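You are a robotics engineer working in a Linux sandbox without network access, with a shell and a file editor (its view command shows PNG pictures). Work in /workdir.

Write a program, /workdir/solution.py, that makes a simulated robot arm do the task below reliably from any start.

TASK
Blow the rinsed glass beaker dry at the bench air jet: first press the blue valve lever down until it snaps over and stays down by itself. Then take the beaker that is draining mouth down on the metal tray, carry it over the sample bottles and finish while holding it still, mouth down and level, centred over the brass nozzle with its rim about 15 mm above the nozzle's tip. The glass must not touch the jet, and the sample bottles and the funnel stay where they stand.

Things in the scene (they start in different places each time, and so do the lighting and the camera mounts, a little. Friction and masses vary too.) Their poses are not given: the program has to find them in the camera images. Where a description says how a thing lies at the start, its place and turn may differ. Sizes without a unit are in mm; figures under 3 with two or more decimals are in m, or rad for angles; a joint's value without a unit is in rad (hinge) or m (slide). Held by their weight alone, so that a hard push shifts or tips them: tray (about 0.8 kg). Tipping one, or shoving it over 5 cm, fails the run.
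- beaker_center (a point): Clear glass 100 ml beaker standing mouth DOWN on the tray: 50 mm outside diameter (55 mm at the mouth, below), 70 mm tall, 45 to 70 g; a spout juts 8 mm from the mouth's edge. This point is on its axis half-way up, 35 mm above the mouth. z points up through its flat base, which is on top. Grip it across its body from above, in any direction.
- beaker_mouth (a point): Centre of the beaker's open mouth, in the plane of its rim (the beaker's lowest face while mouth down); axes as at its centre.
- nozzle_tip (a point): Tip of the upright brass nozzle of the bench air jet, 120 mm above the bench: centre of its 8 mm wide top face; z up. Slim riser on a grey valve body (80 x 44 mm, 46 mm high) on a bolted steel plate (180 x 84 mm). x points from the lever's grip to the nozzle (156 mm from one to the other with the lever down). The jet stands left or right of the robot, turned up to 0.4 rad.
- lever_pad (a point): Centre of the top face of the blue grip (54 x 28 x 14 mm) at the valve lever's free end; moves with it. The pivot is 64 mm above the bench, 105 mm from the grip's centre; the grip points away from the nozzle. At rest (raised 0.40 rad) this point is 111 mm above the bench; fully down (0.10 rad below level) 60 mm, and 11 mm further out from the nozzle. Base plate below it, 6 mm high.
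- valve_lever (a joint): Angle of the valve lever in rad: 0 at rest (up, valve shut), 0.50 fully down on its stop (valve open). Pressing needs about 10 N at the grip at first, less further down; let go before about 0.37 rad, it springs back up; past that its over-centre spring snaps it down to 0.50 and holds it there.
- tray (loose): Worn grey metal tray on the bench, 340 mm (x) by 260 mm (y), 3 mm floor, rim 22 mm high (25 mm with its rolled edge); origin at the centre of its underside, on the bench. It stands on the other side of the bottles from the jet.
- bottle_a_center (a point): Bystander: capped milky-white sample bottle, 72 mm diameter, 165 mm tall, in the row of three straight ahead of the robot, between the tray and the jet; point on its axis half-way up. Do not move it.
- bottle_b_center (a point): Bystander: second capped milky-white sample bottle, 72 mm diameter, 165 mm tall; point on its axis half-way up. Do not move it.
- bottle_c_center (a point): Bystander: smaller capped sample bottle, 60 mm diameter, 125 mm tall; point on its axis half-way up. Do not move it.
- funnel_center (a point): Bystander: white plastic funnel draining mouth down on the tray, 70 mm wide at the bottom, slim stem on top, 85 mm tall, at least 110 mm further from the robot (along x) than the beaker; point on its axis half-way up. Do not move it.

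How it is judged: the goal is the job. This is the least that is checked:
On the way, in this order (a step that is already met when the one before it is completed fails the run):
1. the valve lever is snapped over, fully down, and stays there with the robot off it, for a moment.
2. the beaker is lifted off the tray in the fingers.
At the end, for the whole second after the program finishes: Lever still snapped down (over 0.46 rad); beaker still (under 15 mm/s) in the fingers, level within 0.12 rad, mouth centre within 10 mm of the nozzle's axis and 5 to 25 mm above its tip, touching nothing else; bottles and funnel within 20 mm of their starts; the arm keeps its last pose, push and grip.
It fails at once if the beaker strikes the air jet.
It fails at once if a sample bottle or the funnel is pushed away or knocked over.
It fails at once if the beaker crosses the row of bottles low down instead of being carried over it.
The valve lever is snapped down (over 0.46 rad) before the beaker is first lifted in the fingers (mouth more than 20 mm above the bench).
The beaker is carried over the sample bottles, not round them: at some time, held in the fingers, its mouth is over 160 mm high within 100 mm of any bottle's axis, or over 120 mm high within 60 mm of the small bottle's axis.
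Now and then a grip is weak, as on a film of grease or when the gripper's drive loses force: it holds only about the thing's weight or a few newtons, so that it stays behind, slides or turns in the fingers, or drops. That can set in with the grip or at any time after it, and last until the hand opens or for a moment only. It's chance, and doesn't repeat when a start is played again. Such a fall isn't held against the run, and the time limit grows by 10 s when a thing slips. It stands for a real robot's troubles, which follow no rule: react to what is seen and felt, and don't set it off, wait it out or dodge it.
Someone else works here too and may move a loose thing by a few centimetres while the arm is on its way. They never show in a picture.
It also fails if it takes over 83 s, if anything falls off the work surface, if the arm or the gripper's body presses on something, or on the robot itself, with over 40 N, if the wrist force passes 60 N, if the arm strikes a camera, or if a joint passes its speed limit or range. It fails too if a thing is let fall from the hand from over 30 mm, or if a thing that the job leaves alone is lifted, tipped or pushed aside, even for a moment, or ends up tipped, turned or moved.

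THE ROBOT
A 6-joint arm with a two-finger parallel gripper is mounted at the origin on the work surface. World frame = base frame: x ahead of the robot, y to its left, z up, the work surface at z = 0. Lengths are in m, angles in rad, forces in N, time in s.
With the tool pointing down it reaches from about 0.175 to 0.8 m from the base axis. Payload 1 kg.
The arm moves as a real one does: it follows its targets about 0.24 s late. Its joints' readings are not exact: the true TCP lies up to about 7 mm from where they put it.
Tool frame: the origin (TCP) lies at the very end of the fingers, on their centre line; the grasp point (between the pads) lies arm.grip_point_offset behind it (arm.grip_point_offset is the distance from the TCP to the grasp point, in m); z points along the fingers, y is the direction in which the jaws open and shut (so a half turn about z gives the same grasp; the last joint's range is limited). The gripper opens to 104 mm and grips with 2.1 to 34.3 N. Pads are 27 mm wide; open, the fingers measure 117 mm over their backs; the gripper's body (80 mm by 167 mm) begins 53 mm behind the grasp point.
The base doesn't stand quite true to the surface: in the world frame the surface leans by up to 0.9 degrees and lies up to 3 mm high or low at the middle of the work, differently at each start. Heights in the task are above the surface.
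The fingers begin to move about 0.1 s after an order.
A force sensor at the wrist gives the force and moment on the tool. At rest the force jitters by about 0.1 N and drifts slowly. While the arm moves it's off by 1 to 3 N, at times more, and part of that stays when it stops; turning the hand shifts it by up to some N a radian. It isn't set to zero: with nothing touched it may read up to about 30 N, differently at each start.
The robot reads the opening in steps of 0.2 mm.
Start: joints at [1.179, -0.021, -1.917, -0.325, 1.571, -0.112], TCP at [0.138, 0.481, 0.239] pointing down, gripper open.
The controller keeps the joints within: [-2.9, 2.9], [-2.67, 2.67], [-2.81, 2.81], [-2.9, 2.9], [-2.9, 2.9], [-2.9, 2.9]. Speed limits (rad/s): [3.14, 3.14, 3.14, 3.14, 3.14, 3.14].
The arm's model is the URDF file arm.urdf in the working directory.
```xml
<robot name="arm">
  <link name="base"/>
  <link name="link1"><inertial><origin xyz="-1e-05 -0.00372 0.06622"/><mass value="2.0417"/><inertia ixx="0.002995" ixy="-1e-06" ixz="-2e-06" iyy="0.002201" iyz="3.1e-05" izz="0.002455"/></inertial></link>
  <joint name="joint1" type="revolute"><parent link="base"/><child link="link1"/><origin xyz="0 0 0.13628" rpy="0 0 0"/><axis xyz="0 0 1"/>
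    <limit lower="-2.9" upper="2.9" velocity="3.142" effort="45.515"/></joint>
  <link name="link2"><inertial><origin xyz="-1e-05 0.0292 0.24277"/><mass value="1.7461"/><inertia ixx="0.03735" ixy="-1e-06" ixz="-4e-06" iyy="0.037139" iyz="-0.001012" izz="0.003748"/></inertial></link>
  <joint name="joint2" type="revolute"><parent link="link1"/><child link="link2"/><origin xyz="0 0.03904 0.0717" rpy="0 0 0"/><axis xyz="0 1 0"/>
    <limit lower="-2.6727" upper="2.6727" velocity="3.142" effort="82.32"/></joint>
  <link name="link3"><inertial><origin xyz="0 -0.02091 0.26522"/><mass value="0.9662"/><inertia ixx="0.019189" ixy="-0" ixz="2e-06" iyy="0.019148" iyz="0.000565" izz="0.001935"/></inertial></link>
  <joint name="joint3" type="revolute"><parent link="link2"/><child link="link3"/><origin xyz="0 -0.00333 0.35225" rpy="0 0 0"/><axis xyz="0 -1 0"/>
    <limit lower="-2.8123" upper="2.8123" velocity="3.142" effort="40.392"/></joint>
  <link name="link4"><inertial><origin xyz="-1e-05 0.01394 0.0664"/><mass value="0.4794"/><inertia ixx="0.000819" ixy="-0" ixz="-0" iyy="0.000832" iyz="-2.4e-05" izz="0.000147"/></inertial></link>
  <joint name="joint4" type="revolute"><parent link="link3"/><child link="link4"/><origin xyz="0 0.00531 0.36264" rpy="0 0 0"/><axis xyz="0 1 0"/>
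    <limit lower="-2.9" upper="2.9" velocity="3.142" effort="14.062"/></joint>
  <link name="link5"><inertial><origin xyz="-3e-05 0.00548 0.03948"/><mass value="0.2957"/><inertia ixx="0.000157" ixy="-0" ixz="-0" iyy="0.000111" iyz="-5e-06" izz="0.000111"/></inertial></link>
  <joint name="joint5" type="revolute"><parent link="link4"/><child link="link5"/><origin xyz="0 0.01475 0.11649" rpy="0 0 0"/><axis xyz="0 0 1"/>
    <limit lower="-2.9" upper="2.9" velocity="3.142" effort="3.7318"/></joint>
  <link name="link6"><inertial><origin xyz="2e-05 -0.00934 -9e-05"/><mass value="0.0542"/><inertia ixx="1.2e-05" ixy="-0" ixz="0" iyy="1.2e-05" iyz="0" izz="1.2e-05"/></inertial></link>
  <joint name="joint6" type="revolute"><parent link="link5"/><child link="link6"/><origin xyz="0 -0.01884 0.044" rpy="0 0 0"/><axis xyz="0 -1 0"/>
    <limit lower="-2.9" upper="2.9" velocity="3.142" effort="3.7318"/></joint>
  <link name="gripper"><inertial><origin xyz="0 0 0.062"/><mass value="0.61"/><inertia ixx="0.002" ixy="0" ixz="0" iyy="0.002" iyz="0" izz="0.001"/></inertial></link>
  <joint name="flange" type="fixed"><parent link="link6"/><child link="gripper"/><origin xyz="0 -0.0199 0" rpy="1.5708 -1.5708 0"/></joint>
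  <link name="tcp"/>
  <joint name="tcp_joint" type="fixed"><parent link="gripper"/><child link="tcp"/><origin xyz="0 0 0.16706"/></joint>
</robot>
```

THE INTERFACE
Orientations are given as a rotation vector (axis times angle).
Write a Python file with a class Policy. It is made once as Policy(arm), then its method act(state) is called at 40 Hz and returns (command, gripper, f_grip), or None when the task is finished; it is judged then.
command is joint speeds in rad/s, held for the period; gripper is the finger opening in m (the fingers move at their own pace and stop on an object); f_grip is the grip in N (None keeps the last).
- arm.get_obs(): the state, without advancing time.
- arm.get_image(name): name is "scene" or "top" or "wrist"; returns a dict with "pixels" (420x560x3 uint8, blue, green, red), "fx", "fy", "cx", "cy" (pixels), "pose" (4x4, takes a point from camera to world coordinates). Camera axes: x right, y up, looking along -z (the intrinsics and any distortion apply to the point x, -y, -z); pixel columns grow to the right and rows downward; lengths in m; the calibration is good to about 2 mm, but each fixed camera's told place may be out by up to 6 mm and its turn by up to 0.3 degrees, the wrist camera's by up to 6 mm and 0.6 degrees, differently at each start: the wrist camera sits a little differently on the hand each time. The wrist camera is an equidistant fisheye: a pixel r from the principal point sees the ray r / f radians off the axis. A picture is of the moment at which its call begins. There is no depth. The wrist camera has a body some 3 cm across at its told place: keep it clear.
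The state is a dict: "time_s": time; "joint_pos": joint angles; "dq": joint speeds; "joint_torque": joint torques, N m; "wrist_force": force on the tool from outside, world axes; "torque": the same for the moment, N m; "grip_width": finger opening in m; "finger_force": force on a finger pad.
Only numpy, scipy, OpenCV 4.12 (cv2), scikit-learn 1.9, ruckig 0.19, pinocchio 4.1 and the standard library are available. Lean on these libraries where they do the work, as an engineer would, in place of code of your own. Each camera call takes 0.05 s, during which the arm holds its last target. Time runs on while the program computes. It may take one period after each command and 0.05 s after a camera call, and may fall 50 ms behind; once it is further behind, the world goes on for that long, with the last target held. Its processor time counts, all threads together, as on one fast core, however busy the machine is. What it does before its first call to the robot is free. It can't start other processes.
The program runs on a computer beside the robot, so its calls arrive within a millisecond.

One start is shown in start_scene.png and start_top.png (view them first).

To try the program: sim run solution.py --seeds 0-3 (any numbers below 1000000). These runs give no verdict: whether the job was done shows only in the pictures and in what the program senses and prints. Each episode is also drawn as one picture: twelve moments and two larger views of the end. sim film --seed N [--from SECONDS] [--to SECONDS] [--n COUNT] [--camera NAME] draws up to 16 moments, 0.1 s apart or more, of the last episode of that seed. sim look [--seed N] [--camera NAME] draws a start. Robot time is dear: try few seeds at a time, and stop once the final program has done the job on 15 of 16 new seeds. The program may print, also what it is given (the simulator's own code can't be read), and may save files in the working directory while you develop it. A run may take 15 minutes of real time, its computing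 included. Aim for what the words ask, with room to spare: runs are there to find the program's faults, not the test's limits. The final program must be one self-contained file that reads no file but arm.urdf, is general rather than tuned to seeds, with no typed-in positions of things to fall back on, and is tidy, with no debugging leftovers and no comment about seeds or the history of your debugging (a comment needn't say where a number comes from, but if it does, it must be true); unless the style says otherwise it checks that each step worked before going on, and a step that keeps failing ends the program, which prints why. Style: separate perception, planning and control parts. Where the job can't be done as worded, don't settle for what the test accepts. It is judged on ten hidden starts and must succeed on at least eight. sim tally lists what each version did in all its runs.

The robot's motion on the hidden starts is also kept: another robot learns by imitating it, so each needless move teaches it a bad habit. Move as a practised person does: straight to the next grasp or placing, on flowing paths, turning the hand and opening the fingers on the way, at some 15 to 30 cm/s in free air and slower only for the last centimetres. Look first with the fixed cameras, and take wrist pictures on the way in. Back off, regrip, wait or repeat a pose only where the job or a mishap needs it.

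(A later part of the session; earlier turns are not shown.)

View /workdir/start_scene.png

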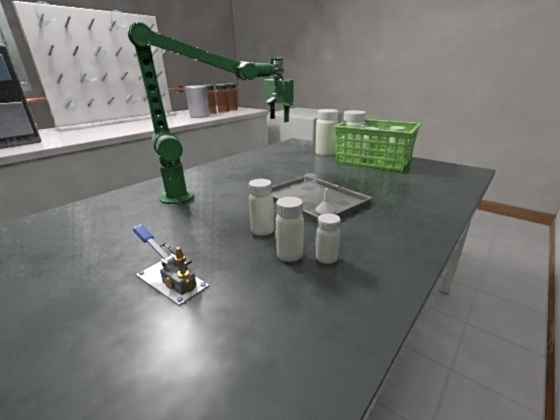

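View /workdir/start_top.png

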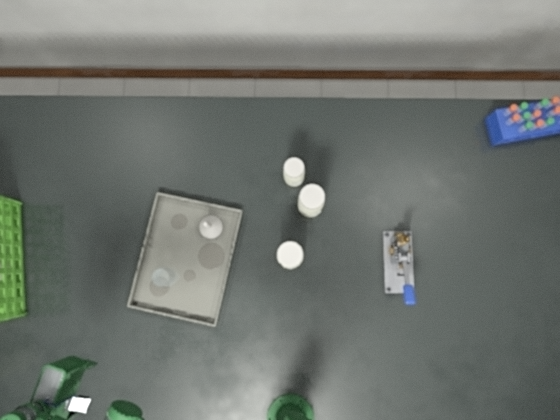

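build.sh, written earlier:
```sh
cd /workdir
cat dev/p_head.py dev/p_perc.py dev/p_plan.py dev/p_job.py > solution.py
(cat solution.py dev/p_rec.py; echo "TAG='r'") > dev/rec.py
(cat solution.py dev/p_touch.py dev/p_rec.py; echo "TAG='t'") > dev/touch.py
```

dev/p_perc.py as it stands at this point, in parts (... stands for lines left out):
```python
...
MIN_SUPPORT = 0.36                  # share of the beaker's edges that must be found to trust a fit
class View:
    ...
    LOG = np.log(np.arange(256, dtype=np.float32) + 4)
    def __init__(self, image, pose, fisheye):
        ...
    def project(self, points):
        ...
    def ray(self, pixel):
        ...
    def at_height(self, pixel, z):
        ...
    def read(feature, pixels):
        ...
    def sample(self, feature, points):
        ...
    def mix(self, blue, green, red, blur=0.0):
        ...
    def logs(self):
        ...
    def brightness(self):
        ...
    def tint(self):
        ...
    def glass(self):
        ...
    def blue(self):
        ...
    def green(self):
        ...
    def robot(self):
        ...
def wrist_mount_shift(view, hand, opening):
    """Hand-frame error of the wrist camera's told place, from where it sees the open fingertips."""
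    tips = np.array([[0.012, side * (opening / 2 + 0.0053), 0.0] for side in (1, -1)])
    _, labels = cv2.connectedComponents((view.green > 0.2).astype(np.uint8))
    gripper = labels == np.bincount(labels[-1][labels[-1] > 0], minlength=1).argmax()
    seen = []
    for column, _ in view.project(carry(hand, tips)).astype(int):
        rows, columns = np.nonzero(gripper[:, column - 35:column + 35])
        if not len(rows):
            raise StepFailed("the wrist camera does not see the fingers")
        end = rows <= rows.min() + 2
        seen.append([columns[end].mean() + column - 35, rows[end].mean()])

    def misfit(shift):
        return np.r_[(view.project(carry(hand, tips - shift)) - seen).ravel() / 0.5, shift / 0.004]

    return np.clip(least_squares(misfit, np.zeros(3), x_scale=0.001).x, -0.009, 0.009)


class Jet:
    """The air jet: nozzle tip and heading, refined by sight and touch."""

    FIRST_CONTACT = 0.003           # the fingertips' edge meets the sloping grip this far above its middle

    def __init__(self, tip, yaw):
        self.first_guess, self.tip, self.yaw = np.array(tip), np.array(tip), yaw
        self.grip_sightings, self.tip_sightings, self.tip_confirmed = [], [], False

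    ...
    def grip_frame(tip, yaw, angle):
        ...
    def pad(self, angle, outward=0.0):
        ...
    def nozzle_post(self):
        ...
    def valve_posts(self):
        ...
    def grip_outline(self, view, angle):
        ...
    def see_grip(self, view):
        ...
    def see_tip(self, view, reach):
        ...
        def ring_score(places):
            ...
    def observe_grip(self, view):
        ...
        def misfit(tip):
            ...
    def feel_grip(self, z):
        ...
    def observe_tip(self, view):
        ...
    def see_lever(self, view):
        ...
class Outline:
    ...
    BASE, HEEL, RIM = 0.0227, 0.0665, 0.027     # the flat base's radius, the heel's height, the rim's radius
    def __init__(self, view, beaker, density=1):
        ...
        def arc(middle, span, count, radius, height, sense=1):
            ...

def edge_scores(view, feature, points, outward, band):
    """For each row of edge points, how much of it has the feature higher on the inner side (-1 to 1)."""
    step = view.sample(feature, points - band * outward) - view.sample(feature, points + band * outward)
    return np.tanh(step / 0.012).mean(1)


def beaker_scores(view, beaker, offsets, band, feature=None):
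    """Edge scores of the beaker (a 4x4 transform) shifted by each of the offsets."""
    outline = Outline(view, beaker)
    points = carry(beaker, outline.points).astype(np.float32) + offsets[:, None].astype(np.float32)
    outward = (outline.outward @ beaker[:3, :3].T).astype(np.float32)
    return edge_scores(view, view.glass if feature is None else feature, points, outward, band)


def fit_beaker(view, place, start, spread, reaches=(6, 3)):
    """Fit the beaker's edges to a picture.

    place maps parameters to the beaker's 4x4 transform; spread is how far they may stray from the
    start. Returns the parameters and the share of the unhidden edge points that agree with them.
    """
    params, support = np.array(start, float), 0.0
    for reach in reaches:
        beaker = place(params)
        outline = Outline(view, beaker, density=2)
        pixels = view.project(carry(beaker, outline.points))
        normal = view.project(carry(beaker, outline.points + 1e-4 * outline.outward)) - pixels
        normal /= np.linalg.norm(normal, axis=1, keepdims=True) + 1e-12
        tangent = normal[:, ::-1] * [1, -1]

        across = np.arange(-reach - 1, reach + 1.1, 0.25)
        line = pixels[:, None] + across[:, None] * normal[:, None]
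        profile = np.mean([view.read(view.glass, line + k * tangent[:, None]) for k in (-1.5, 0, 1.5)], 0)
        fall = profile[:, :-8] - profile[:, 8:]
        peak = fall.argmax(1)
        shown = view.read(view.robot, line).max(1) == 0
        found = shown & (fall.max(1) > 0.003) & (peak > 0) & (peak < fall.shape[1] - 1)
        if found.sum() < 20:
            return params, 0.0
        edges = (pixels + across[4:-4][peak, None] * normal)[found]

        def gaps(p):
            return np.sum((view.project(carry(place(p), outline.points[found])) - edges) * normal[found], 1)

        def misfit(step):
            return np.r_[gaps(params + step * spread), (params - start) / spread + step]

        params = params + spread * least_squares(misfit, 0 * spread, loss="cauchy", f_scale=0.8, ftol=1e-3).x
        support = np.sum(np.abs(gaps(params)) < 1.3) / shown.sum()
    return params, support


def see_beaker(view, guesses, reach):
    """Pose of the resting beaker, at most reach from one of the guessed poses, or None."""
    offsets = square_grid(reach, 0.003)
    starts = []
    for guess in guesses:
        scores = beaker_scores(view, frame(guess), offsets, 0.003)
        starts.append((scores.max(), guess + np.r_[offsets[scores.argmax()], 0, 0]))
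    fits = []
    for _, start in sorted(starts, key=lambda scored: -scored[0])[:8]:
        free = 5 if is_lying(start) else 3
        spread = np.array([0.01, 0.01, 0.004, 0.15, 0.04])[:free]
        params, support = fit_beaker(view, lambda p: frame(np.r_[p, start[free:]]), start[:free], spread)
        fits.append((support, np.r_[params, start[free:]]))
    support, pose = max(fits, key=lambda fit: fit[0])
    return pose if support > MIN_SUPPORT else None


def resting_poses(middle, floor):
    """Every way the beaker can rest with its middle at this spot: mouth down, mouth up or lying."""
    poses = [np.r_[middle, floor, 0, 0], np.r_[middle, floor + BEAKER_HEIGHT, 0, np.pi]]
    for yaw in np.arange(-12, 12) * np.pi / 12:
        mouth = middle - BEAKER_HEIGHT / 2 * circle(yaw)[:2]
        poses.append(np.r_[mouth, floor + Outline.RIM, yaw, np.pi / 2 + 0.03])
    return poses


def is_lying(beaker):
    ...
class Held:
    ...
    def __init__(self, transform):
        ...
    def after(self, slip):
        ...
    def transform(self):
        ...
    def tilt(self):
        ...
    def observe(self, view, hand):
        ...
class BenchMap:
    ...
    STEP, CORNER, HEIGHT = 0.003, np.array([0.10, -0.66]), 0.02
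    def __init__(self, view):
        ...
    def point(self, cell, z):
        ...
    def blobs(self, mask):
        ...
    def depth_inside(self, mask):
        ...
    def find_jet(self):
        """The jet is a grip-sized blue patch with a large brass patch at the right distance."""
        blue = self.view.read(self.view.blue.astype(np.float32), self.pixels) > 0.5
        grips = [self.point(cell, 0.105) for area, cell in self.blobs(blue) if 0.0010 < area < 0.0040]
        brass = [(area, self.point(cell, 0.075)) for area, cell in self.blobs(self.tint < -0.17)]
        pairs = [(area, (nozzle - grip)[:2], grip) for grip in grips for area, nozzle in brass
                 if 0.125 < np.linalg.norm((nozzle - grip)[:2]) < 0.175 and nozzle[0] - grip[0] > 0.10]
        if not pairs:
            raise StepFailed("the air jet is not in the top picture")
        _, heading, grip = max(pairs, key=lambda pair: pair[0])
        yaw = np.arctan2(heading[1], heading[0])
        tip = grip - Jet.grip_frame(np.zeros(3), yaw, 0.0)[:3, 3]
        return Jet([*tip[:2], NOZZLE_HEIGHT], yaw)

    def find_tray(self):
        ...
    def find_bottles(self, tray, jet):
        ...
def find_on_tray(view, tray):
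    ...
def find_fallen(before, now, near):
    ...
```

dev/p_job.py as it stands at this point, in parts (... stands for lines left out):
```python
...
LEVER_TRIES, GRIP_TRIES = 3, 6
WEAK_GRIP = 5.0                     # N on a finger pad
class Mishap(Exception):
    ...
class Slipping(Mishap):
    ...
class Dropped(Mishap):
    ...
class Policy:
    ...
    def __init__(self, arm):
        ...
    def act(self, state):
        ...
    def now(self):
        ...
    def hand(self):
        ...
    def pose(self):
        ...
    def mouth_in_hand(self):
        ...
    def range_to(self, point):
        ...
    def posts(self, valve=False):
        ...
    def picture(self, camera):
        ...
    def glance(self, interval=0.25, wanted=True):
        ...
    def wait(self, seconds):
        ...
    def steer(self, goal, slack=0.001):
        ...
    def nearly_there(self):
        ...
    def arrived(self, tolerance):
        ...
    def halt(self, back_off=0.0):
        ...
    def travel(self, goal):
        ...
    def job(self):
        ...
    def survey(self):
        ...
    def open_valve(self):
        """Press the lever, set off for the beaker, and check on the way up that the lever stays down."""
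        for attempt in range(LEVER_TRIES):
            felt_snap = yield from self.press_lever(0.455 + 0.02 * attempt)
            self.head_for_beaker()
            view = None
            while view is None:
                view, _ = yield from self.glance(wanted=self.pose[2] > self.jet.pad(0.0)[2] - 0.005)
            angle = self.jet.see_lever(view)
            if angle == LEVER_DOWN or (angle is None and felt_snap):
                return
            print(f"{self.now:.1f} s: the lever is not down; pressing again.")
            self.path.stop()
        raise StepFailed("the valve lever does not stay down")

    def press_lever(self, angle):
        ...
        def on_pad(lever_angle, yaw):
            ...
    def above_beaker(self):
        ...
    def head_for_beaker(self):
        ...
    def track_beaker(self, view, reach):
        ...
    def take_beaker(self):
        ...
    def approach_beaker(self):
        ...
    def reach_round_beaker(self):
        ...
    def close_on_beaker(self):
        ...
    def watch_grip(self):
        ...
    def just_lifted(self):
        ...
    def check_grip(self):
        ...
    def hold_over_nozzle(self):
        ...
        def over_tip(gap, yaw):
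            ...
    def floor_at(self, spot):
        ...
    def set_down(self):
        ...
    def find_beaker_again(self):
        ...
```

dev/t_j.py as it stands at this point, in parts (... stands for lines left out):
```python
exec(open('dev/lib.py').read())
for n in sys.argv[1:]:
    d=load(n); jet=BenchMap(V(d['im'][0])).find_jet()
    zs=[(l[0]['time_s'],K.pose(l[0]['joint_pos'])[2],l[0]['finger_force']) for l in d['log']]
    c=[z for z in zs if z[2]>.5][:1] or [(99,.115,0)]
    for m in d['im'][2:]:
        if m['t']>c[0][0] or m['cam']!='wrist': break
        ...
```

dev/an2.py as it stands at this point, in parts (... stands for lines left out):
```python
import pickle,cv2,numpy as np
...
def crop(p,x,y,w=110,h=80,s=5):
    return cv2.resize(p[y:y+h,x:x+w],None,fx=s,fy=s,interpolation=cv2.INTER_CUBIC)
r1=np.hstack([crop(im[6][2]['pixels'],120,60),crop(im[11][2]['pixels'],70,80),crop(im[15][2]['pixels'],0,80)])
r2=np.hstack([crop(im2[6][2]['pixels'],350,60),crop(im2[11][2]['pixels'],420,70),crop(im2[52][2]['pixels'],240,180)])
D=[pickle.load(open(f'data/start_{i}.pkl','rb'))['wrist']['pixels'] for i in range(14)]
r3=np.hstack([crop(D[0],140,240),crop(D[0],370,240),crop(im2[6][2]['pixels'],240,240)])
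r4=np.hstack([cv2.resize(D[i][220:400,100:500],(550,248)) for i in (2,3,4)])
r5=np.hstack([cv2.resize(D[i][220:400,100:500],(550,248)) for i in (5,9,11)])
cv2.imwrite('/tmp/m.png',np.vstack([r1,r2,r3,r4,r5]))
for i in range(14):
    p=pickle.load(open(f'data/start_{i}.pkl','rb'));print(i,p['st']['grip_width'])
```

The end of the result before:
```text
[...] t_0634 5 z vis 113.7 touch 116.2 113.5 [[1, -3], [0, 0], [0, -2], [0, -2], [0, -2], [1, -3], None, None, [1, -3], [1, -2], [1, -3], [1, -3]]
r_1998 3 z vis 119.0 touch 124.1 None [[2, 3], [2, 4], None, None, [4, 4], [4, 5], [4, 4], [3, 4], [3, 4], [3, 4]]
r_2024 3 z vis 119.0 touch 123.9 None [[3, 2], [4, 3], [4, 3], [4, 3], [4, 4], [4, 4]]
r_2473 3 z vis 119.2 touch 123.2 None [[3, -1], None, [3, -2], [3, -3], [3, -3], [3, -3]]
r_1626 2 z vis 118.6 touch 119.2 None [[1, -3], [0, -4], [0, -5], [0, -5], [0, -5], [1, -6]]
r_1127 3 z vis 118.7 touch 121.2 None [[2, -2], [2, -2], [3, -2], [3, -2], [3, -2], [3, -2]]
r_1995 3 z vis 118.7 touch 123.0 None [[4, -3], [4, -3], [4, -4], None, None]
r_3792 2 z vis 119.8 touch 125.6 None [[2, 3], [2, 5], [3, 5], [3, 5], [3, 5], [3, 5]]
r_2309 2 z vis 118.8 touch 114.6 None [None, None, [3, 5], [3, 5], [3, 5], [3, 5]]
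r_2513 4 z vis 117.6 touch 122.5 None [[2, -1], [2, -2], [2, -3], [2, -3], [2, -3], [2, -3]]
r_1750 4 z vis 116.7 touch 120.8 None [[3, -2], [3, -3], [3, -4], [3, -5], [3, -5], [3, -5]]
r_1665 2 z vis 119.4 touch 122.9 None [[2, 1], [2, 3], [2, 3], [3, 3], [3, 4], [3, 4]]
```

```bash
cd /workdir; sed -i 's/FIRST_CONTACT = 0.003 /FIRST_CONTACT = 0.007 /; s/self.point(cell, 0.075)/self.point(cell, 0.058)/' dev/p_perc.py; sed -i 's/0.455 + 0.02 \* attempt/0.45 + 0.02 * attempt/' dev/p_job.py; sh dev/build.sh
OMP_NUM_THREADS=1 python dev/t_j.py r_3919 r_2384 t_2273 t_0634 r_1998 r_2024 r_2473 r_2309; 
cat > dev/p_drop.py <<'E'


class Policy(Policy):
    """Dev only: weakens or opens the grip once, at a chosen distance along the carry."""
    _done=False; _t=None
    def act(s,st):
        if not hasattr(s,'_k'): s._k=int(abs(st['wrist_force']).sum()*100)%10000
        r=super().act(st)
        if r is None or s.held is None: return r
        mode,dist=PLAN.get(s._k,PLAN[0])
        if s._t is None and (s.range_to(s.beaker)>dist if dist>0 else s.pose[2]>-dist): s._t=st['time_s']; print('inject',mode,round(s._t,2),s.pose.round(3))
        if s._t is not None and not s._done:
            if s.opening>0: s._done=True
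            elif mode=='open': return r[0],0.07 if st['time_s']<s._t+.2 else 0.,r[2]
            elif mode=='weak': return r[0],r[1],2.1
        return r
E
sh dev/build.sh; (cat dev/drop.py; echo "PLAN={0:('open',.1),1108:('weak',-.04),2384:('open',.08),3919:('open',.38),2513:('open',-.10)}") > dev/tmp.py; sim run dev/tmp.py --seeds 12,13,15,17 | grep -v -e printed:
```

```text
r_3919 3 z vis 120.1 touch 120.4 None [[2, -1], [2, 0], [3, 1], [3, 1], [3, 1], [3, 1]]
r_2384 4 z vis 115.8 touch 113.4 None [[1, 0], [1, -1], [1, -1], [1, -1], [1, -1], [1, -1], [1, -1]]
t_2273 4 z vis 118.0 touch 113.7 112.5 [[-1, 1], [-1, 0], [-1, 1], [-1, 1], [-1, 1], [-1, 1], [-1, 1], [-1, 1], [-1, 1]]
t_0634 5 z vis 113.7 touch 112.2 113.5 [[-1, 0], None, [-1, 1], [-1, 1], [-1, 1], [-1, 1], None, None, [-1, 1], [-1, 1], [-1, 1], [-1, 0]]
r_1998 3 z vis 119.0 touch 120.1 None [[1, 1], [2, 1], None, None, [3, 1], [3, 1], [3, 1], [2, 1], [2, 1], [2, 1]]
r_2024 3 z vis 119.0 touch 119.9 None [[2, -2], [2, -2], [2, -2], [3, -1], [3, -2], [3, -1]]
r_2473 3 z vis 119.2 touch 119.2 None [[2, 0], None, [1, 0], [1, -1], [1, -1], [1, -1]]
r_2309 2 z vis 118.8 touch 110.6 None [None, [1, -1], [1, -1], [1, -1], [1, -1]]
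seed 12: stopped at 35.32 s: the program stopped with an error, or used up its computing time (35.32 s, 0.17 s of it while the program computed)
  peaks (forces smoothed over 0.04 s; joint_speed as a share of its limit): {'wrist_N': 11.2, 'joint_speed': 0.48}
    Traceback (most recent call last):
      File "/workdir/dev/tmp.py", line 1273, in act
        pickle.dump(dict(log=s._log,im=s._im,extra=getattr(s,'extra',None)),open(f'/workdir/data/{n}.pkl','wb')); print('saved',n,'end',round(st['time_s'],2))
        ~~~~~~~~~~~^^^^^^^^^^^^^^^^^^^^^^^^^^^^^^^^^^^^^^^^^^^^^^^^^^^^^^^^^^^^^^^^^^^^^^^^^^^^^^^^^^^^^^^^^^^^^
    OSError: [Errno 27] File too large
    inject open 10.43 [ 0.5    0.252  0.104 -0.13   0.004]
    10.6 s: the grip has lost its force; setting the beaker down to grip it again.
    10.9 s: the fingers are empty; looking for the beaker.
    17.9 s: the beaker is not where it was; coming in again.
    Stopped: the beaker cannot be lined up with the nozzle.
    mouth-tip mm [ 0.   0.  40.2] tilt 0.01 slip [ -11.8    0.4    5.5 -299.6] tipz 118.4 n 0 over True minF 19.9
seed 13: ran (16.32 s, 0.17 s of it while the program computed)
  peaks (forces smoothed over 0.04 s; joint_speed as a share of its limit): {'wrist_N': 10.58, 'joint_speed': 0.35}
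    inject open 10.5 [ 0.551 -0.009  0.236 -0.    -0.   ]
    10.9 s: the fingers are empty; looking for the beaker.
    Stopped: there is no room to grip the fallen beaker.
    mouth-tip mm [-174.4 -140.8   52.7] tilt 0.013 slip [ 0.6  0.5  0.9 11.7] tipz 119.6 n 0 over True minF 0.0
    saved d_3919 end 14.76
seed 15: ran (22.02 s, 0.05 s of it while the program computed)
  peaks (forces smoothed over 0.04 s; joint_speed as a share of its limit): {'wrist_N': 10.27, 'joint_speed': 0.32}
    inject weak 10.57 [0.376 0.243 0.041 0.571 0.007]
    10.6 s: the grip has lost its force; setting the beaker down to grip it again.
    12.9 s: the beaker is not in sight; looking for the beaker.
    mouth-tip mm [ 0.9 -1.3 16.3] tilt 0.003 slip [ 1.1  0.1  1.7 -1.9] tipz 109.7 n 6 over True minF 20.0
    saved d_1108 end 20.52
seed 17: ran (17.02 s, 0.22 s of it while the program computed)
  peaks (forces smoothed over 0.04 s; joint_speed as a share of its limit): {'wrist_N': 10.69, 'joint_speed': 0.35}
    inject open 11.18 [0.492 0.232 0.16  0.452 0.003]
    11.6 s: the fingers are empty; looking for the beaker.
    Stopped: there is no room to grip the fallen beaker.
    mouth-tip mm [-140.6  385.9   59.9] tilt 0.013 slip [  1.1   0.2   1.3 -12.5] tipz 113.5 n 0 over False minF 0.0
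    saved d_2384 end 15.47
seed 12 drawn, picture: /workdir/pics/film_43_12.png
seed 13 drawn, picture: /workdir/pics/film_43_13.png
seed 15 drawn, picture: /workdir/pics/film_43_15.png
seed 17 drawn, picture: /workdir/pics/film_43_17.png
4 run
```

```bash
cd /workdir; wc -l solution.py; python -c "
exec(open('dev/lib.py').read())
o=[]
def ov(m,b=None):
    p=m['img']['pixels'].copy(); v=V(m)
    if b is not None:
        for q in v.project(carry(frame(b),Outline(v,frame(b)).points)): cv2.circle(p,tuple(q.round().astype(int).tolist()),0,(0,0,255),-1)
    return lab(p,'%.1f'%m['t'])
for n in ('d_3919','d_2384'):
    d=load(n); I=d['im']; print(I[-1]['beaker']); o+=[ov(I[-4]),ov(I[-3]),ov(I[-3],I[-1]['beaker'])]
d=load('d_1108'); I=[m for m in d['im'] if 10.5<m['t']<14.5]
for m in I: print(round(m['t'],2),m['cam'],m['beaker']*1000,m['hand'][:3,3]*1000,m['op'])
o+=[ov(m,m['beaker']) for m in I[::2][:6]]
sheet(o,'/tmp/m.png',3,1.1)
"
```

View /tmp/m.png

```bash
cd /workdir; sim film --seed 12 --from 10.4 --to 23 --n 16 --camera wrist
```

```text
1234 solution.py
[ 0.5  0.   0.  -3.2  1.6]
[ 0.5  0.1  0.  -2.5  1.6]
10.65 wrist [379.1 244.1  -1.9   0.    0. ] [376.8 243.4  51.3] 0.0
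10.9 wrist [379.1 244.1  -1.9   0.    0. ] [378.3 243.6  76.2] 0.0
11.15 wrist [379.1 244.1  -1.9   0.    0. ] [380.  244.3  67.9] 0.0
11.4 wrist [379.1 244.1  -1.9   0.    0. ] [379.6 244.2  45. ] 0.0
11.65 wrist [379.1 244.1  -1.9   0.    0. ] [379.3 244.   31.9] 0.0
12.07 wrist [379.1 244.1  -1.9   0.    0. ] [379.3 244.   29.3] 0.086
12.32 wrist [379.1 244.1  -1.9   0.    0. ] [379.1 243.9  29. ] 0.086
12.57 wrist [379.1 244.1  -1.9   0.    0. ] [379.  243.9  28.9] 0.086
12.82 wrist [379.1 244.1  -1.9   0.    0. ] [379.  243.9  28.9] 0.086
13.95 wrist [379.1 244.1  -1.9   0.    0. ] [379.  243.9 124.9] 0.086
14.05 wrist [382.3 248.2   7.7   0.    0. ] [379.  243.9 127.8] 0.086
14.3 wrist [382.3 248.3   7.9   0.    0. ] [379.3 244.  130. ] 0.086
```

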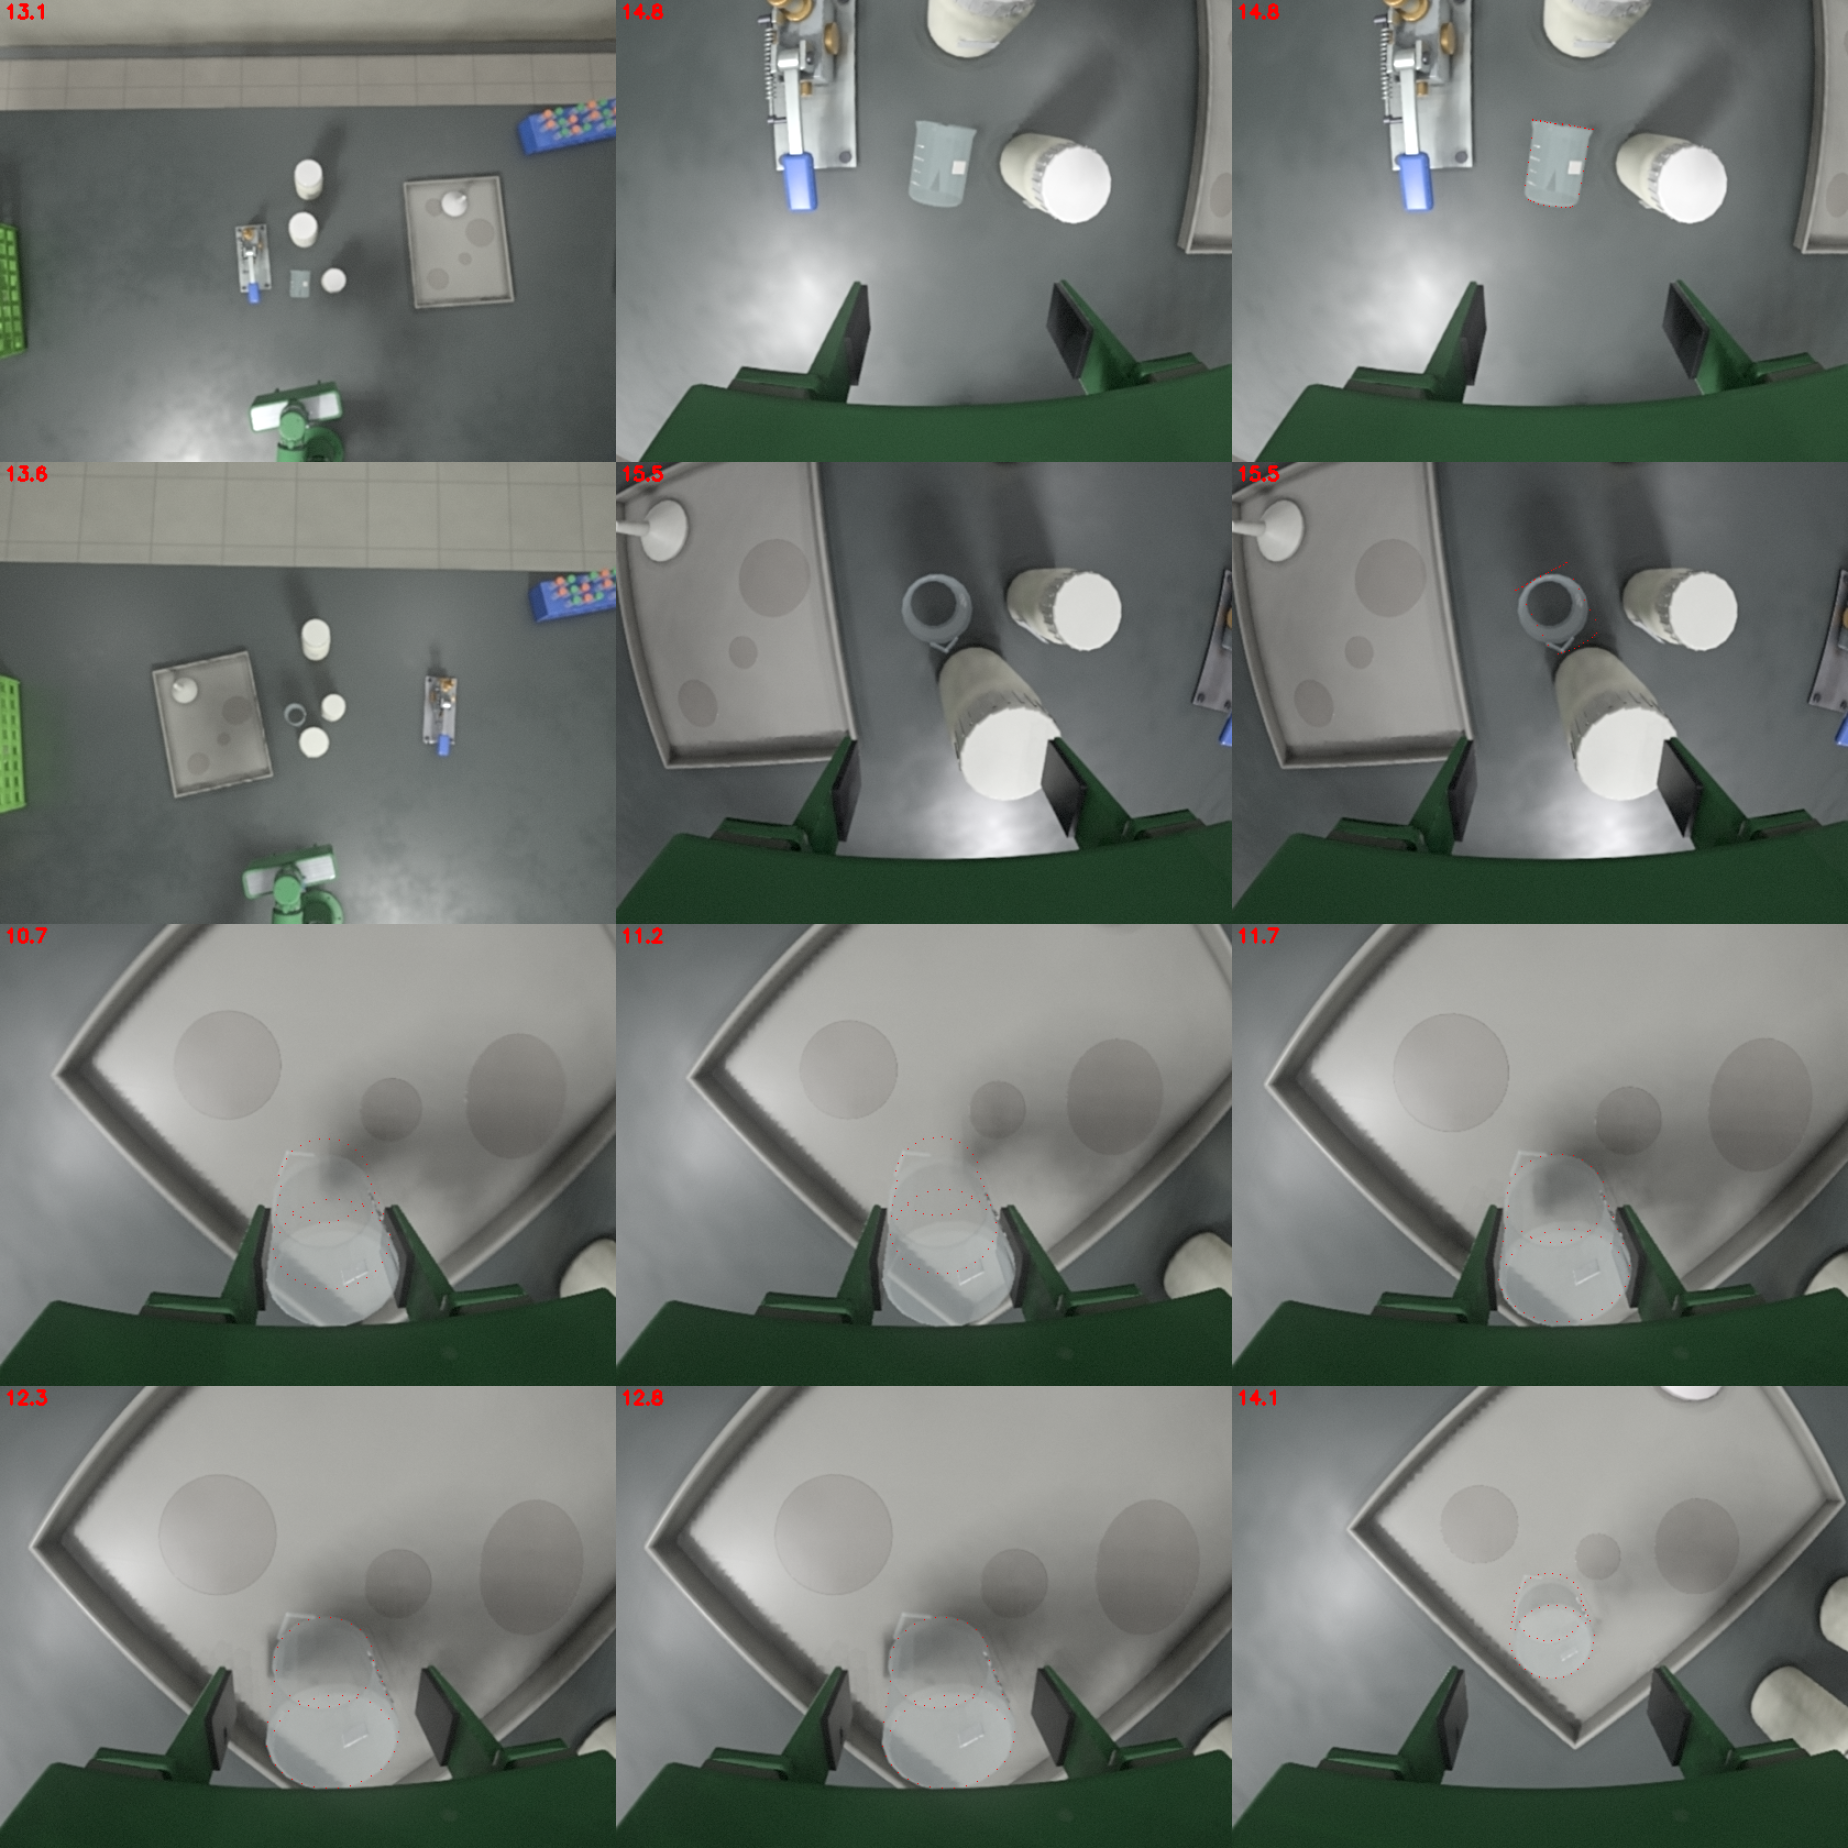

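```text
picture: /workdir/pics/part_2_12.png
```

View /workdir/pics/part_2_12.png

```bash
cd /workdir; wc -l dev/p_*.py; grep -n "^class \|^def " solution.py | awk -F: '{print $2}' | sort | uniq -d; ls -la data/d_*
```

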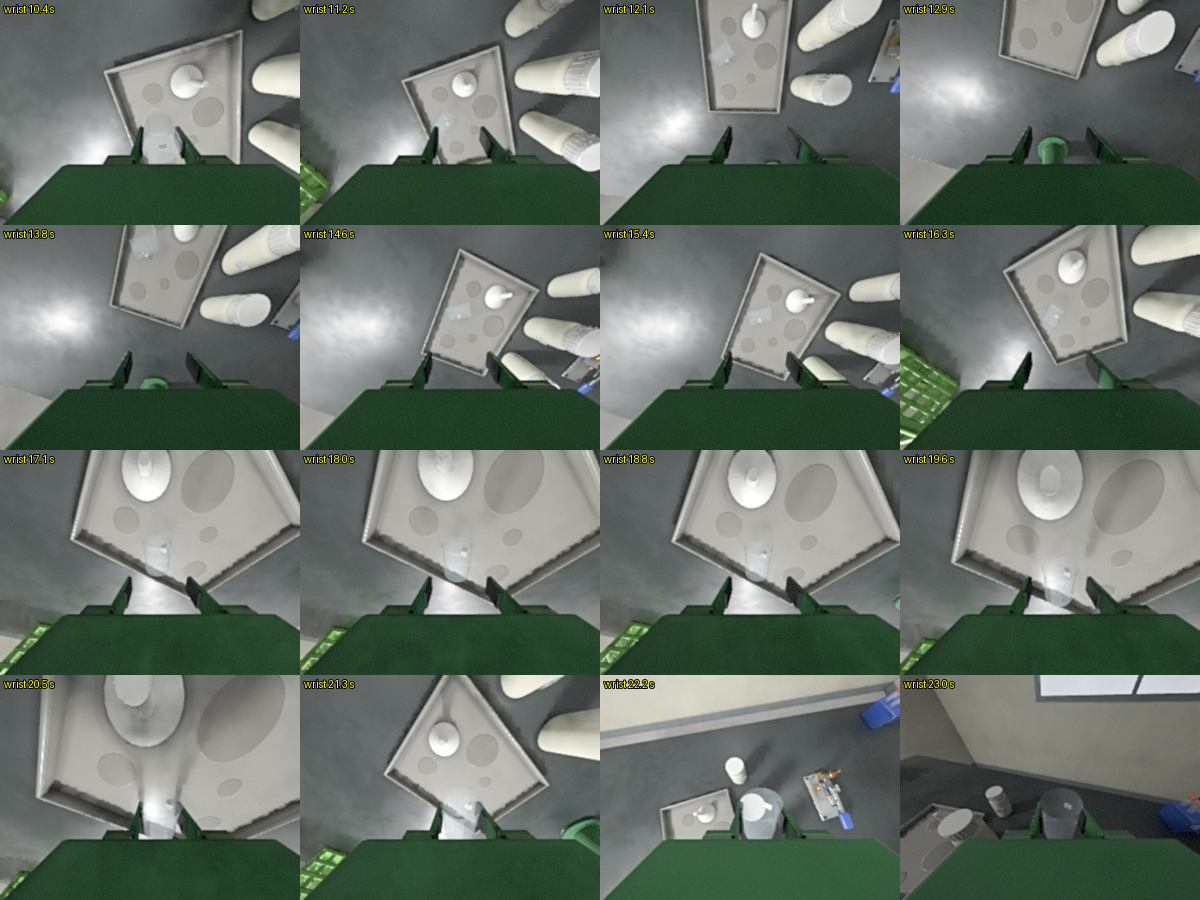

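```text
   16 dev/p_drop.py
   62 dev/p_head.py
  393 dev/p_job.py
  478 dev/p_perc.py
  301 dev/p_plan.py
   25 dev/p_rec.py
   35 dev/p_touch.py
 1310 total
-rw-r--r-- 1 agent agent 37853822 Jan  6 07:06 data/d_1108.pkl
-rw-r--r-- 1 agent agent 16575252 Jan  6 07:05 data/d_2384.pkl
-rw-r--r-- 1 agent agent 67108864 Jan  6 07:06 data/d_2513.pkl
-rw-r--r-- 1 agent agent 20792506 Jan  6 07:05 data/d_3919.pkl
```

```bash
cd /workdir; rm data/d_2513.pkl; cat > dev/t_s.py <<'E'
exec(open('dev/lib.py').read())
d=load('d_1108'); o=[]
for m in d['im']:
    if m['cam']=='wrist' and m['op']==GRIP_OPENING:
        v=V(m); g=m['beaker']; off=square_grid(.045,.003); sc=beaker_scores(v,frame(g),off,.003); st=g[:3]+off[sc.argmax()]
        p,s=fit_beaker(v,lambda p:frame([*p,0,0]),st,np.array([.01,.01,.004])); print(round(m['t'],1),round(m['hand'][2,3]*1000),g[:3]*1000,st*1000,round(sc.max(),2),p*1000,round(s,2))
        if round(m['t'],1) in (12.1,14.1) or len(o)==0:
            c=v.project(g[:3]+[0,0,.04]).astype(int); x0,y0=c-[70,80]; r=[]
            for f,k in((v.glass,2000),(v.tint,2000),(v.brightness,500)):
                a=cv2.resize(f[y0:y0+160,x0:x0+140],None,fx=4,fy=4); a=cv2.cvtColor(np.clip(128+(a-np.median(a))*k,0,255).astype(np.uint8),cv2.COLOR_GRAY2BGR)
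                if not r:
                  for q in v.project(carry(frame([*p,0,0]),Outline(v,frame([*p,0,0])).points)): cv2.circle(a,tuple(((q-[x0,y0]+.5)*4-.5).round().astype(int).tolist()),1,(0,0,255),-1)
                r.append(a)
            o+=r
sheet(o[:9],'/tmp/m.png',3,.9)
for n in ('r_2513','r_1750'):
    L=load(n)['log']; t0=[l[0]['time_s'] for l in L if l[0]['finger_force']>15][0]
    print(n,t0,[(round(l[0]['time_s'],1),round(l[0]['finger_force'],1)) for l in L if l[0]['time_s']>t0][::8])
E
OMP_NUM_THREADS=1 python dev/t_s.py
```

View /tmp/m.png

```text
7.8 198 [379.1 242.    3. ] [382.1 248.    3. ] 0.48 [382.2 242.3  16.9] 0.29
8.0 180 [379.1 242.    3. ] [379.1 248.    3. ] 0.57 [379.9 247.2   4.6] 0.34
8.2 151 [379.1 242.    3. ] [379.1 248.    3. ] 0.71 [381.8 248.4   8. ] 0.49
8.5 124 [381.8 248.4   8. ] [381.8 248.4   8. ] 0.73 [382.4 247.9   6.6] 0.48
8.8 109 [382.4 247.9   6.6] [382.4 247.9   6.6] 0.75 [382.3 247.9   5.8] 0.47
9.0 93 [382.3 247.9   5.8] [382.3 247.9   5.8] 0.79 [382.9 248.2   5.5] 0.4
9.2 72 [382.9 248.2   5.5] [382.9 248.2   5.5] 0.79 [378.7 243.9  -2.4] 0.62
9.5 52 [378.7 243.9  -2.4] [378.7 243.9  -2.4] 0.81 [379.1 244.1  -1.9] 0.6
12.1 29 [379.1 244.1  -1.9] [382.1 247.1  -1.9] 0.75 [382.6 247.2  -1.1] 0.26
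12.3 29 [379.1 244.1  -1.9] [382.1 247.1  -1.9] 0.75 [382.7 247.1  -1.3] 0.24
12.6 29 [379.1 244.1  -1.9] [382.1 247.1  -1.9] 0.75 [383.4 247.2  -0.2] 0.25
12.8 29 [379.1 244.1  -1.9] [382.1 247.1  -1.9] 0.76 [383.2 247.5  -0.3] 0.24
13.9 125 [379.1 244.1  -1.9] [379.1 244.1  -1.9] 0.72 [382.3 248.2   7.7] 0.54
14.1 128 [382.3 248.2   7.7] [382.3 248.2   7.7] 0.75 [382.3 248.3   7.9] 0.46
14.3 130 [382.3 248.3   7.9] [382.3 248.3   7.9] 0.74 [383.  248.5   8.9] 0.52
14.6 123 [383.  248.5   8.9] [383.  248.5   8.9] 0.74 [382.7 248.6   7. ] 0.52
14.8 104 [382.7 248.6   7. ] [382.7 248.6   7. ] 0.78 [381.6 248.2   4.1] 0.46
15.1 84 [381.6 248.2   4.1] [381.6 248.2   4.1] 0.81 [379.2 245.1  -1.6] 0.54
15.3 61 [379.2 245.1  -1.6] [379.2 245.1  -1.6] 0.82 [379.  244.7  -2.1] 0.62
r_2513 9.6 [(9.6, 20.0), (9.9, 6.2), (10.1, 6.1), (10.4, 6.1), (10.6, 6.1), (10.9, 6.1), (11.1, 6.1), (11.4, 6.1), (11.6, 6.1), (11.9, 6.1), (12.1, 6.1), (12.4, 6.1), (12.6, 6.1), (12.9, 6.1), (13.1, 6.1), (13.4, 6.1), (13.6, 6.1)]
r_1750 10.025 [(10.1, 20.0), (10.3, 20.0), (10.6, 20.0), (10.8, 20.0), (11.1, 20.0), (11.3, 20.0), (11.6, 20.0), (11.8, 20.0), (12.1, 20.0), (12.3, 20.0), (12.6, 9.4), (12.8, 9.4), (13.1, 9.4), (13.3, 9.4), (13.6, 9.4), (13.8, 9.4), (14.1, 9.4)]
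```

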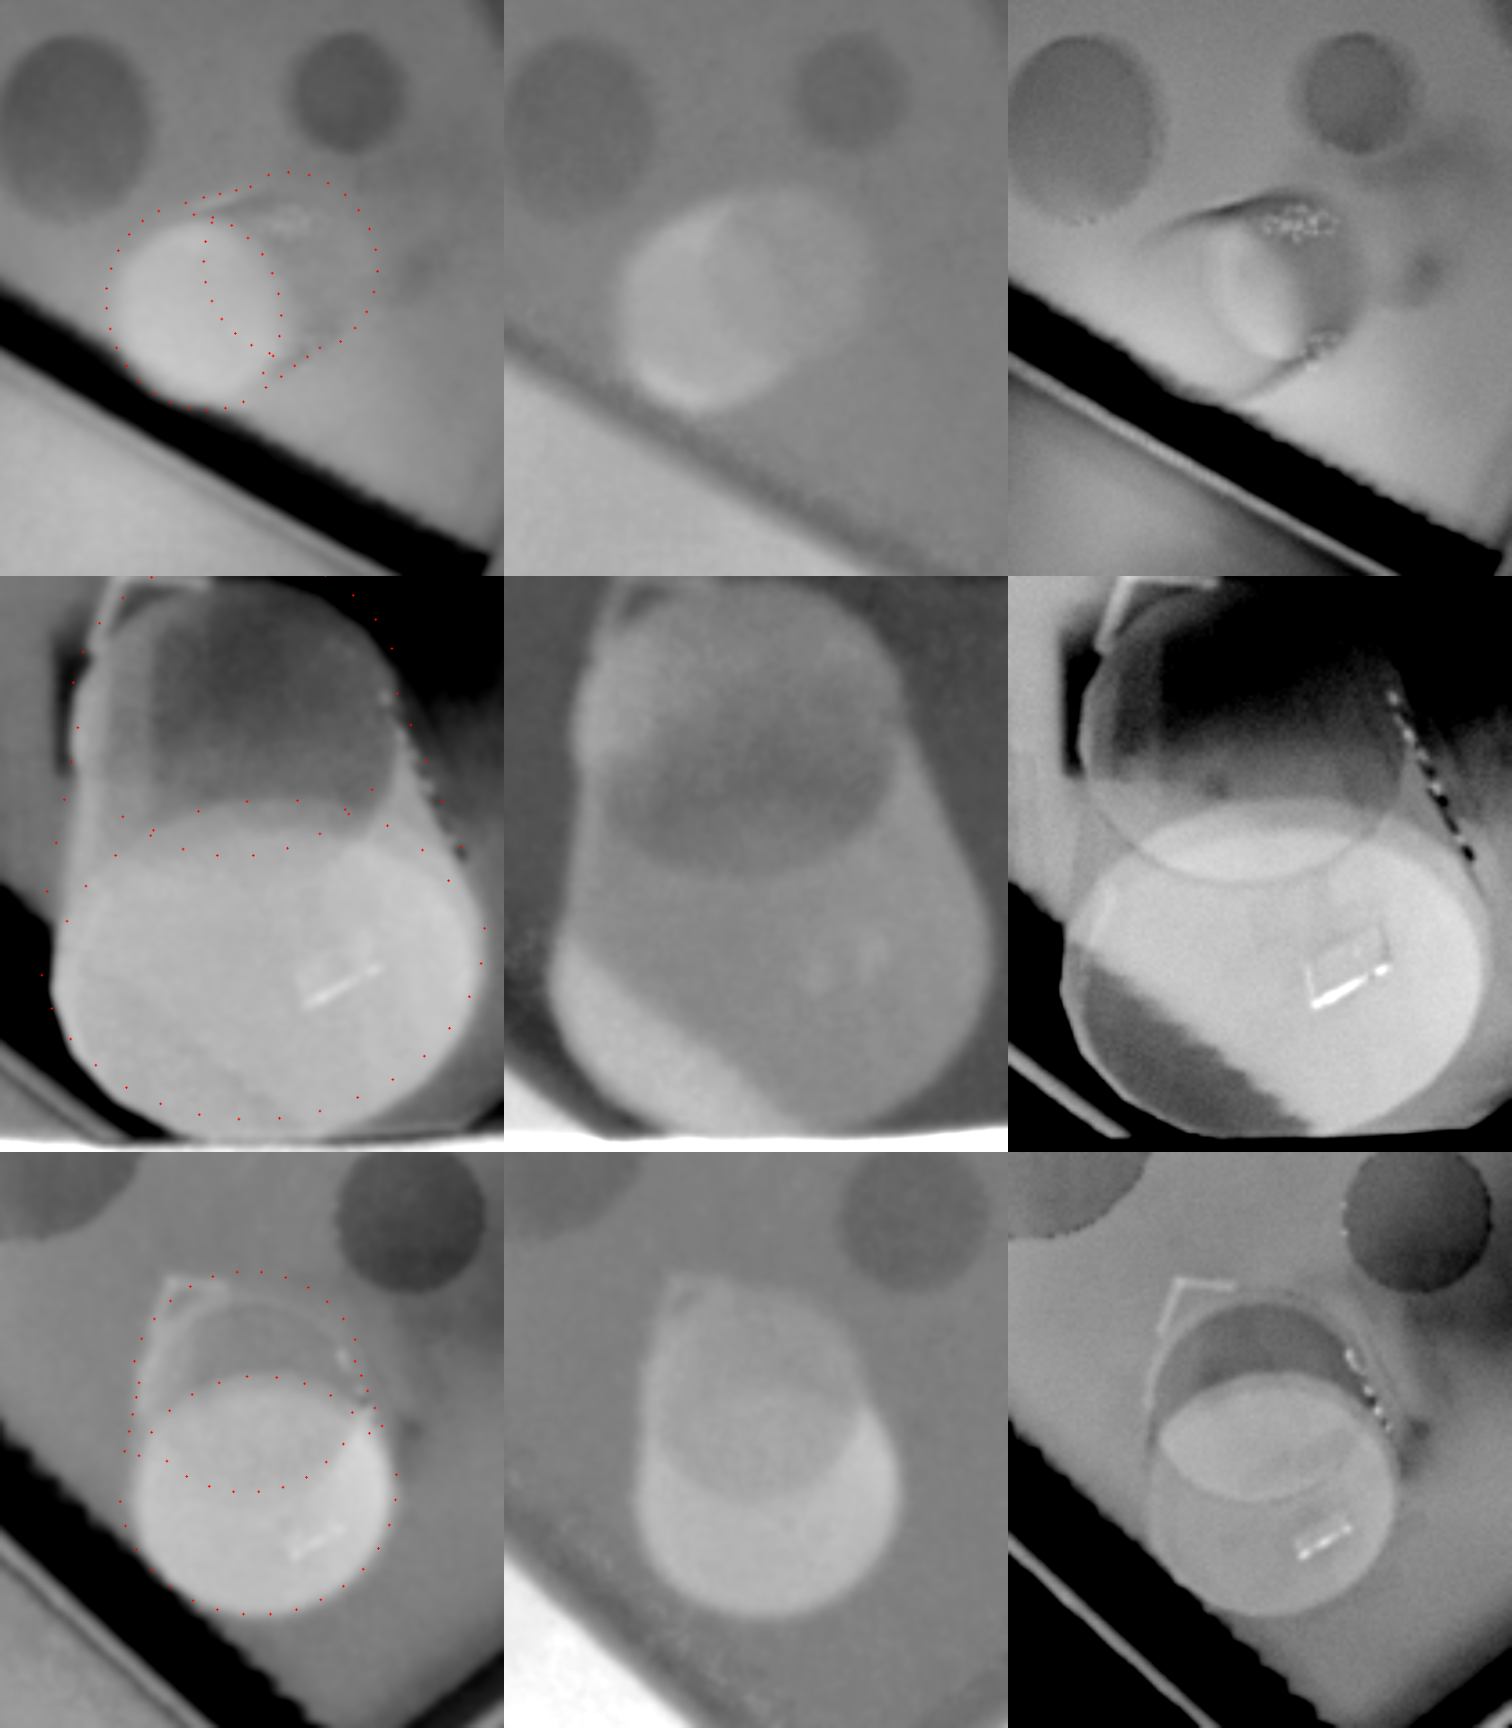

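```bash
cd /workdir; python - <<'E'
s=open('dev/p_perc.py').read()
a=s.index("def see_beaker"); b=s.index("def resting_poses")
s=s[:a]+'''def see_beaker(view, guesses, reach):
    """Pose of the resting beaker, at most reach from one of the guessed poses, or None."""
    def best_of(pose, offsets, band):
        scores = beaker_scores(view, frame(pose), offsets, band)
        return scores.max(), pose + np.r_[offsets[scores.argmax()], 0, 0]

    rough = sorted((best_of(guess, square_grid(reach, 0.003), 0.003) for guess in guesses), key=lambda found: -found[0])
    fits = []
    for _, pose in rough[:8]:
        sight = (view.eye - pose[:3]) / (view.eye[2] - pose[2])
        nearby = square_grid(0.006, 0.0015) + np.linspace(-0.009, 0.009, 7)[:, None, None] * sight
        start = best_of(pose, nearby.reshape(-1, 3), 0.001)[1]
        free = 5 if is_lying(start) else 3
        spread = np.array([0.005, 0.005, 0.004, 0.15, 0.04])[:free]
        params, support = fit_beaker(view, lambda p: frame(np.r_[p, start[free:]]), start[:free], spread, (4, 3))
        fits.append((support, np.r_[params, start[free:]]))
    support, pose = max(fits, key=lambda fit: fit[0])
    see_beaker.s=support
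    return pose if support > MIN_SUPPORT else None


'''+s[b:]
s=s.replace("def fit_beaker(view, place, start, spread, reaches=(6, 3))","def fit_beaker(view, place, start, spread, reaches)")
s=s.replace("offsets, band, feature=None)","offsets, band)").replace("view.glass if feature is None else feature","view.glass")
open('dev/p_perc.py','w').write(s)
E
sh dev/build.sh; cat > dev/t_s.py <<'E'
exec(open('dev/lib.py').read())
N='t_2273 t_0634 r_1998 r_2024 r_2473 r_1626 r_1127 r_1995 r_3792 r_2309 r_2513 r_3919 r_1750 r_1665 r_2384 d_1108'.split()
D={n:load(n) for n in N}
for w in (0,.04,.08,.12):
    print('w',w); allS=[];allE=[]
    for n,d in D.items():
        v=V(d['im'][0]); b=find_on_tray(v,BenchMap(v).find_tray())[0]; R=[];S=[];T=[]
        for m in d['im']:
            if m['cam']=='wrist' and m['op']==GRIP_OPENING and np.linalg.norm(m['hand'][:2,3]-b[:2])<.15:
                v=V(m); t0=time.time(); v.glass=v.mix(.5+w/3,.5+w/3,-1+w/3,blur=.9); p=see_beaker(v,[b],.045); S.append(see_beaker.s); T.append(time.time()-t0)
                if p is not None: b=p; R.append(p[:3]*1000)
        R=np.array(R); e=np.abs(R-R[-1]).max(0); allS+=S; allE.append(e)
        if w in(0,.12) or min(S)<.45: print('  ',n,R[-1],e,'%.2f %.2f'%(min(S),np.mean(S)),round(max(T),3),d['extra'] and round(d['extra']['zb']*1000,1))
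    print('   mean sup %.2f min %.2f'%(np.mean(allS),min(allS)),np.mean(allE,0))
E
OMP_NUM_THREADS=1 python dev/t_s.py
```

```text
w 0
   t_2273 [573.6 266.1   0.4] [0.6 0.9 1.6] 0.70 0.78 0.02 0.9
   t_0634 [391.5 248.2  -3.5] [2.8 1.  2.8] 0.83 0.87 0.021 -4.1
   r_1998 [ 587.  -287.8    1. ] [0.6 0.8 1.7] 0.79 0.85 0.021 None
   r_2024 [ 540.8 -311.1   -7. ] [3.1 2.4 7.1] 0.40 0.43 0.02 None
   r_2473 [454.9 305.    4.3] [1.5 0.6 1.7] 0.67 0.74 0.02 None
   r_1626 [601.3 227.8   2.6] [2.5 1.1 1.3] 0.82 0.86 0.023 None
   r_1127 [474.2 292.7  -1.3] [0.4 0.9 1.1] 0.74 0.79 0.022 None
   r_1995 [574.7 294.9  -5.3] [0.4 2.  3.3] 0.61 0.73 0.022 None
   r_3792 [ 521.6 -283.4   -1.3] [2.1 1.1 1.8] 0.66 0.73 0.019 None
   r_2309 [ 522.7 -390.9   -2.7] [0.6 2.4 1.3] 0.64 0.78 0.041 None
   r_2513 [502.2 252.3  -1.9] [1.4 1.7 2.9] 0.78 0.80 0.03 None
   r_3919 [ 505.3 -392.4   -2.4] [1.9 0.8 2.4] 0.80 0.85 0.045 None
   r_1750 [540.  272.   -2.8] [2.2 1.8 4.3] 0.68 0.77 0.031 None
   r_1665 [537.7 -99.5   5.2] [1.8 3.6 3.8] 0.57 0.61 0.052 None
   r_2384 [473.2 322.    3.3] [0.3 0.4 1.2] 0.69 0.79 0.03 None
   d_1108 [379.2 244.8  -1.1] [2.5 3.4 1.9] 0.29 0.62 0.024 None
   mean sup 0.74 min 0.29 [1.5 1.6 2.5]
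w 0.04
   r_2024 [ 541.1 -311.2   -6.9] [3.4 3.1 8.1] 0.41 0.45 0.02 None
   d_1108 [378.9 244.5  -1.9] [1.7 3.4 3.6] 0.27 0.57 0.019 None
   mean sup 0.73 min 0.27 [1.4 1.5 2.4]
w 0.08
   r_2024 [ 541.2 -311.2   -6.9] [4.  3.8 9.9] 0.35 0.46 0.018 None
   d_1108 [379.  244.5  -2.1] [3.5 4.1 9.6] 0.29 0.53 0.019 None
   mean sup 0.70 min 0.29 [1.6 1.6 2.9]
w 0.12
   t_2273 [573.3 266.    0.1] [0.8 0.7 2.1] 0.62 0.66 0.02 0.9
   t_0634 [391.  247.7  -4.3] [3.  1.6 2.6] 0.62 0.66 0.02 -4.1
   r_1998 [ 586.6 -287.6    0.1] [1.6 1.6 1.8] 0.64 0.67 0.017 None
   r_2024 [ 541.  -311.1   -7.2] [ 4.3  3.8 10.1] 0.37 0.47 0.022 None
   r_2473 [454.9 304.7   3.3] [1.4 0.8 1.5] 0.58 0.69 0.017 None
   r_1626 [601.  227.5   2. ] [2.3 1.3 1.7] 0.74 0.83 0.017 None
   r_1127 [474.2 292.6  -1.9] [0.4 1.1 1.7] 0.63 0.67 0.021 None
   r_1995 [574.7 295.1  -5.8] [0.4 1.7 1.9] 0.57 0.64 0.018 None
   r_3792 [ 522.6 -284.2   -0.5] [0.8 1.2 2.7] 0.47 0.56 0.02 None
   r_2309 [ 522.  -391.    -3.7] [0.9 2.2 1.7] 0.59 0.65 0.023 None
   r_2513 [501.5 252.5  -3. ] [1.2 2.6 2.7] 0.54 0.62 0.025 None
   r_3919 [ 505.3 -392.4   -2.8] [1.5 0.3 0.9] 0.79 0.87 0.019 None
   r_1750 [539.5 271.7  -3.7] [1.8 2.5 3.1] 0.64 0.69 0.023 None
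   r_1665 [537.  -99.7   3.3] [1.  0.7 2.8] 0.76 0.81 0.027 None
   r_2384 [472.9 321.5   2.4] [0.5 0.8 1.6] 0.71 0.75 0.025 None
   d_1108 [379.1 244.7  -2.1] [ 3.8  3.9 10.8] 0.28 0.53 0.029 None
   mean sup 0.66 min 0.28 [1.6 1.7 3.1]
```

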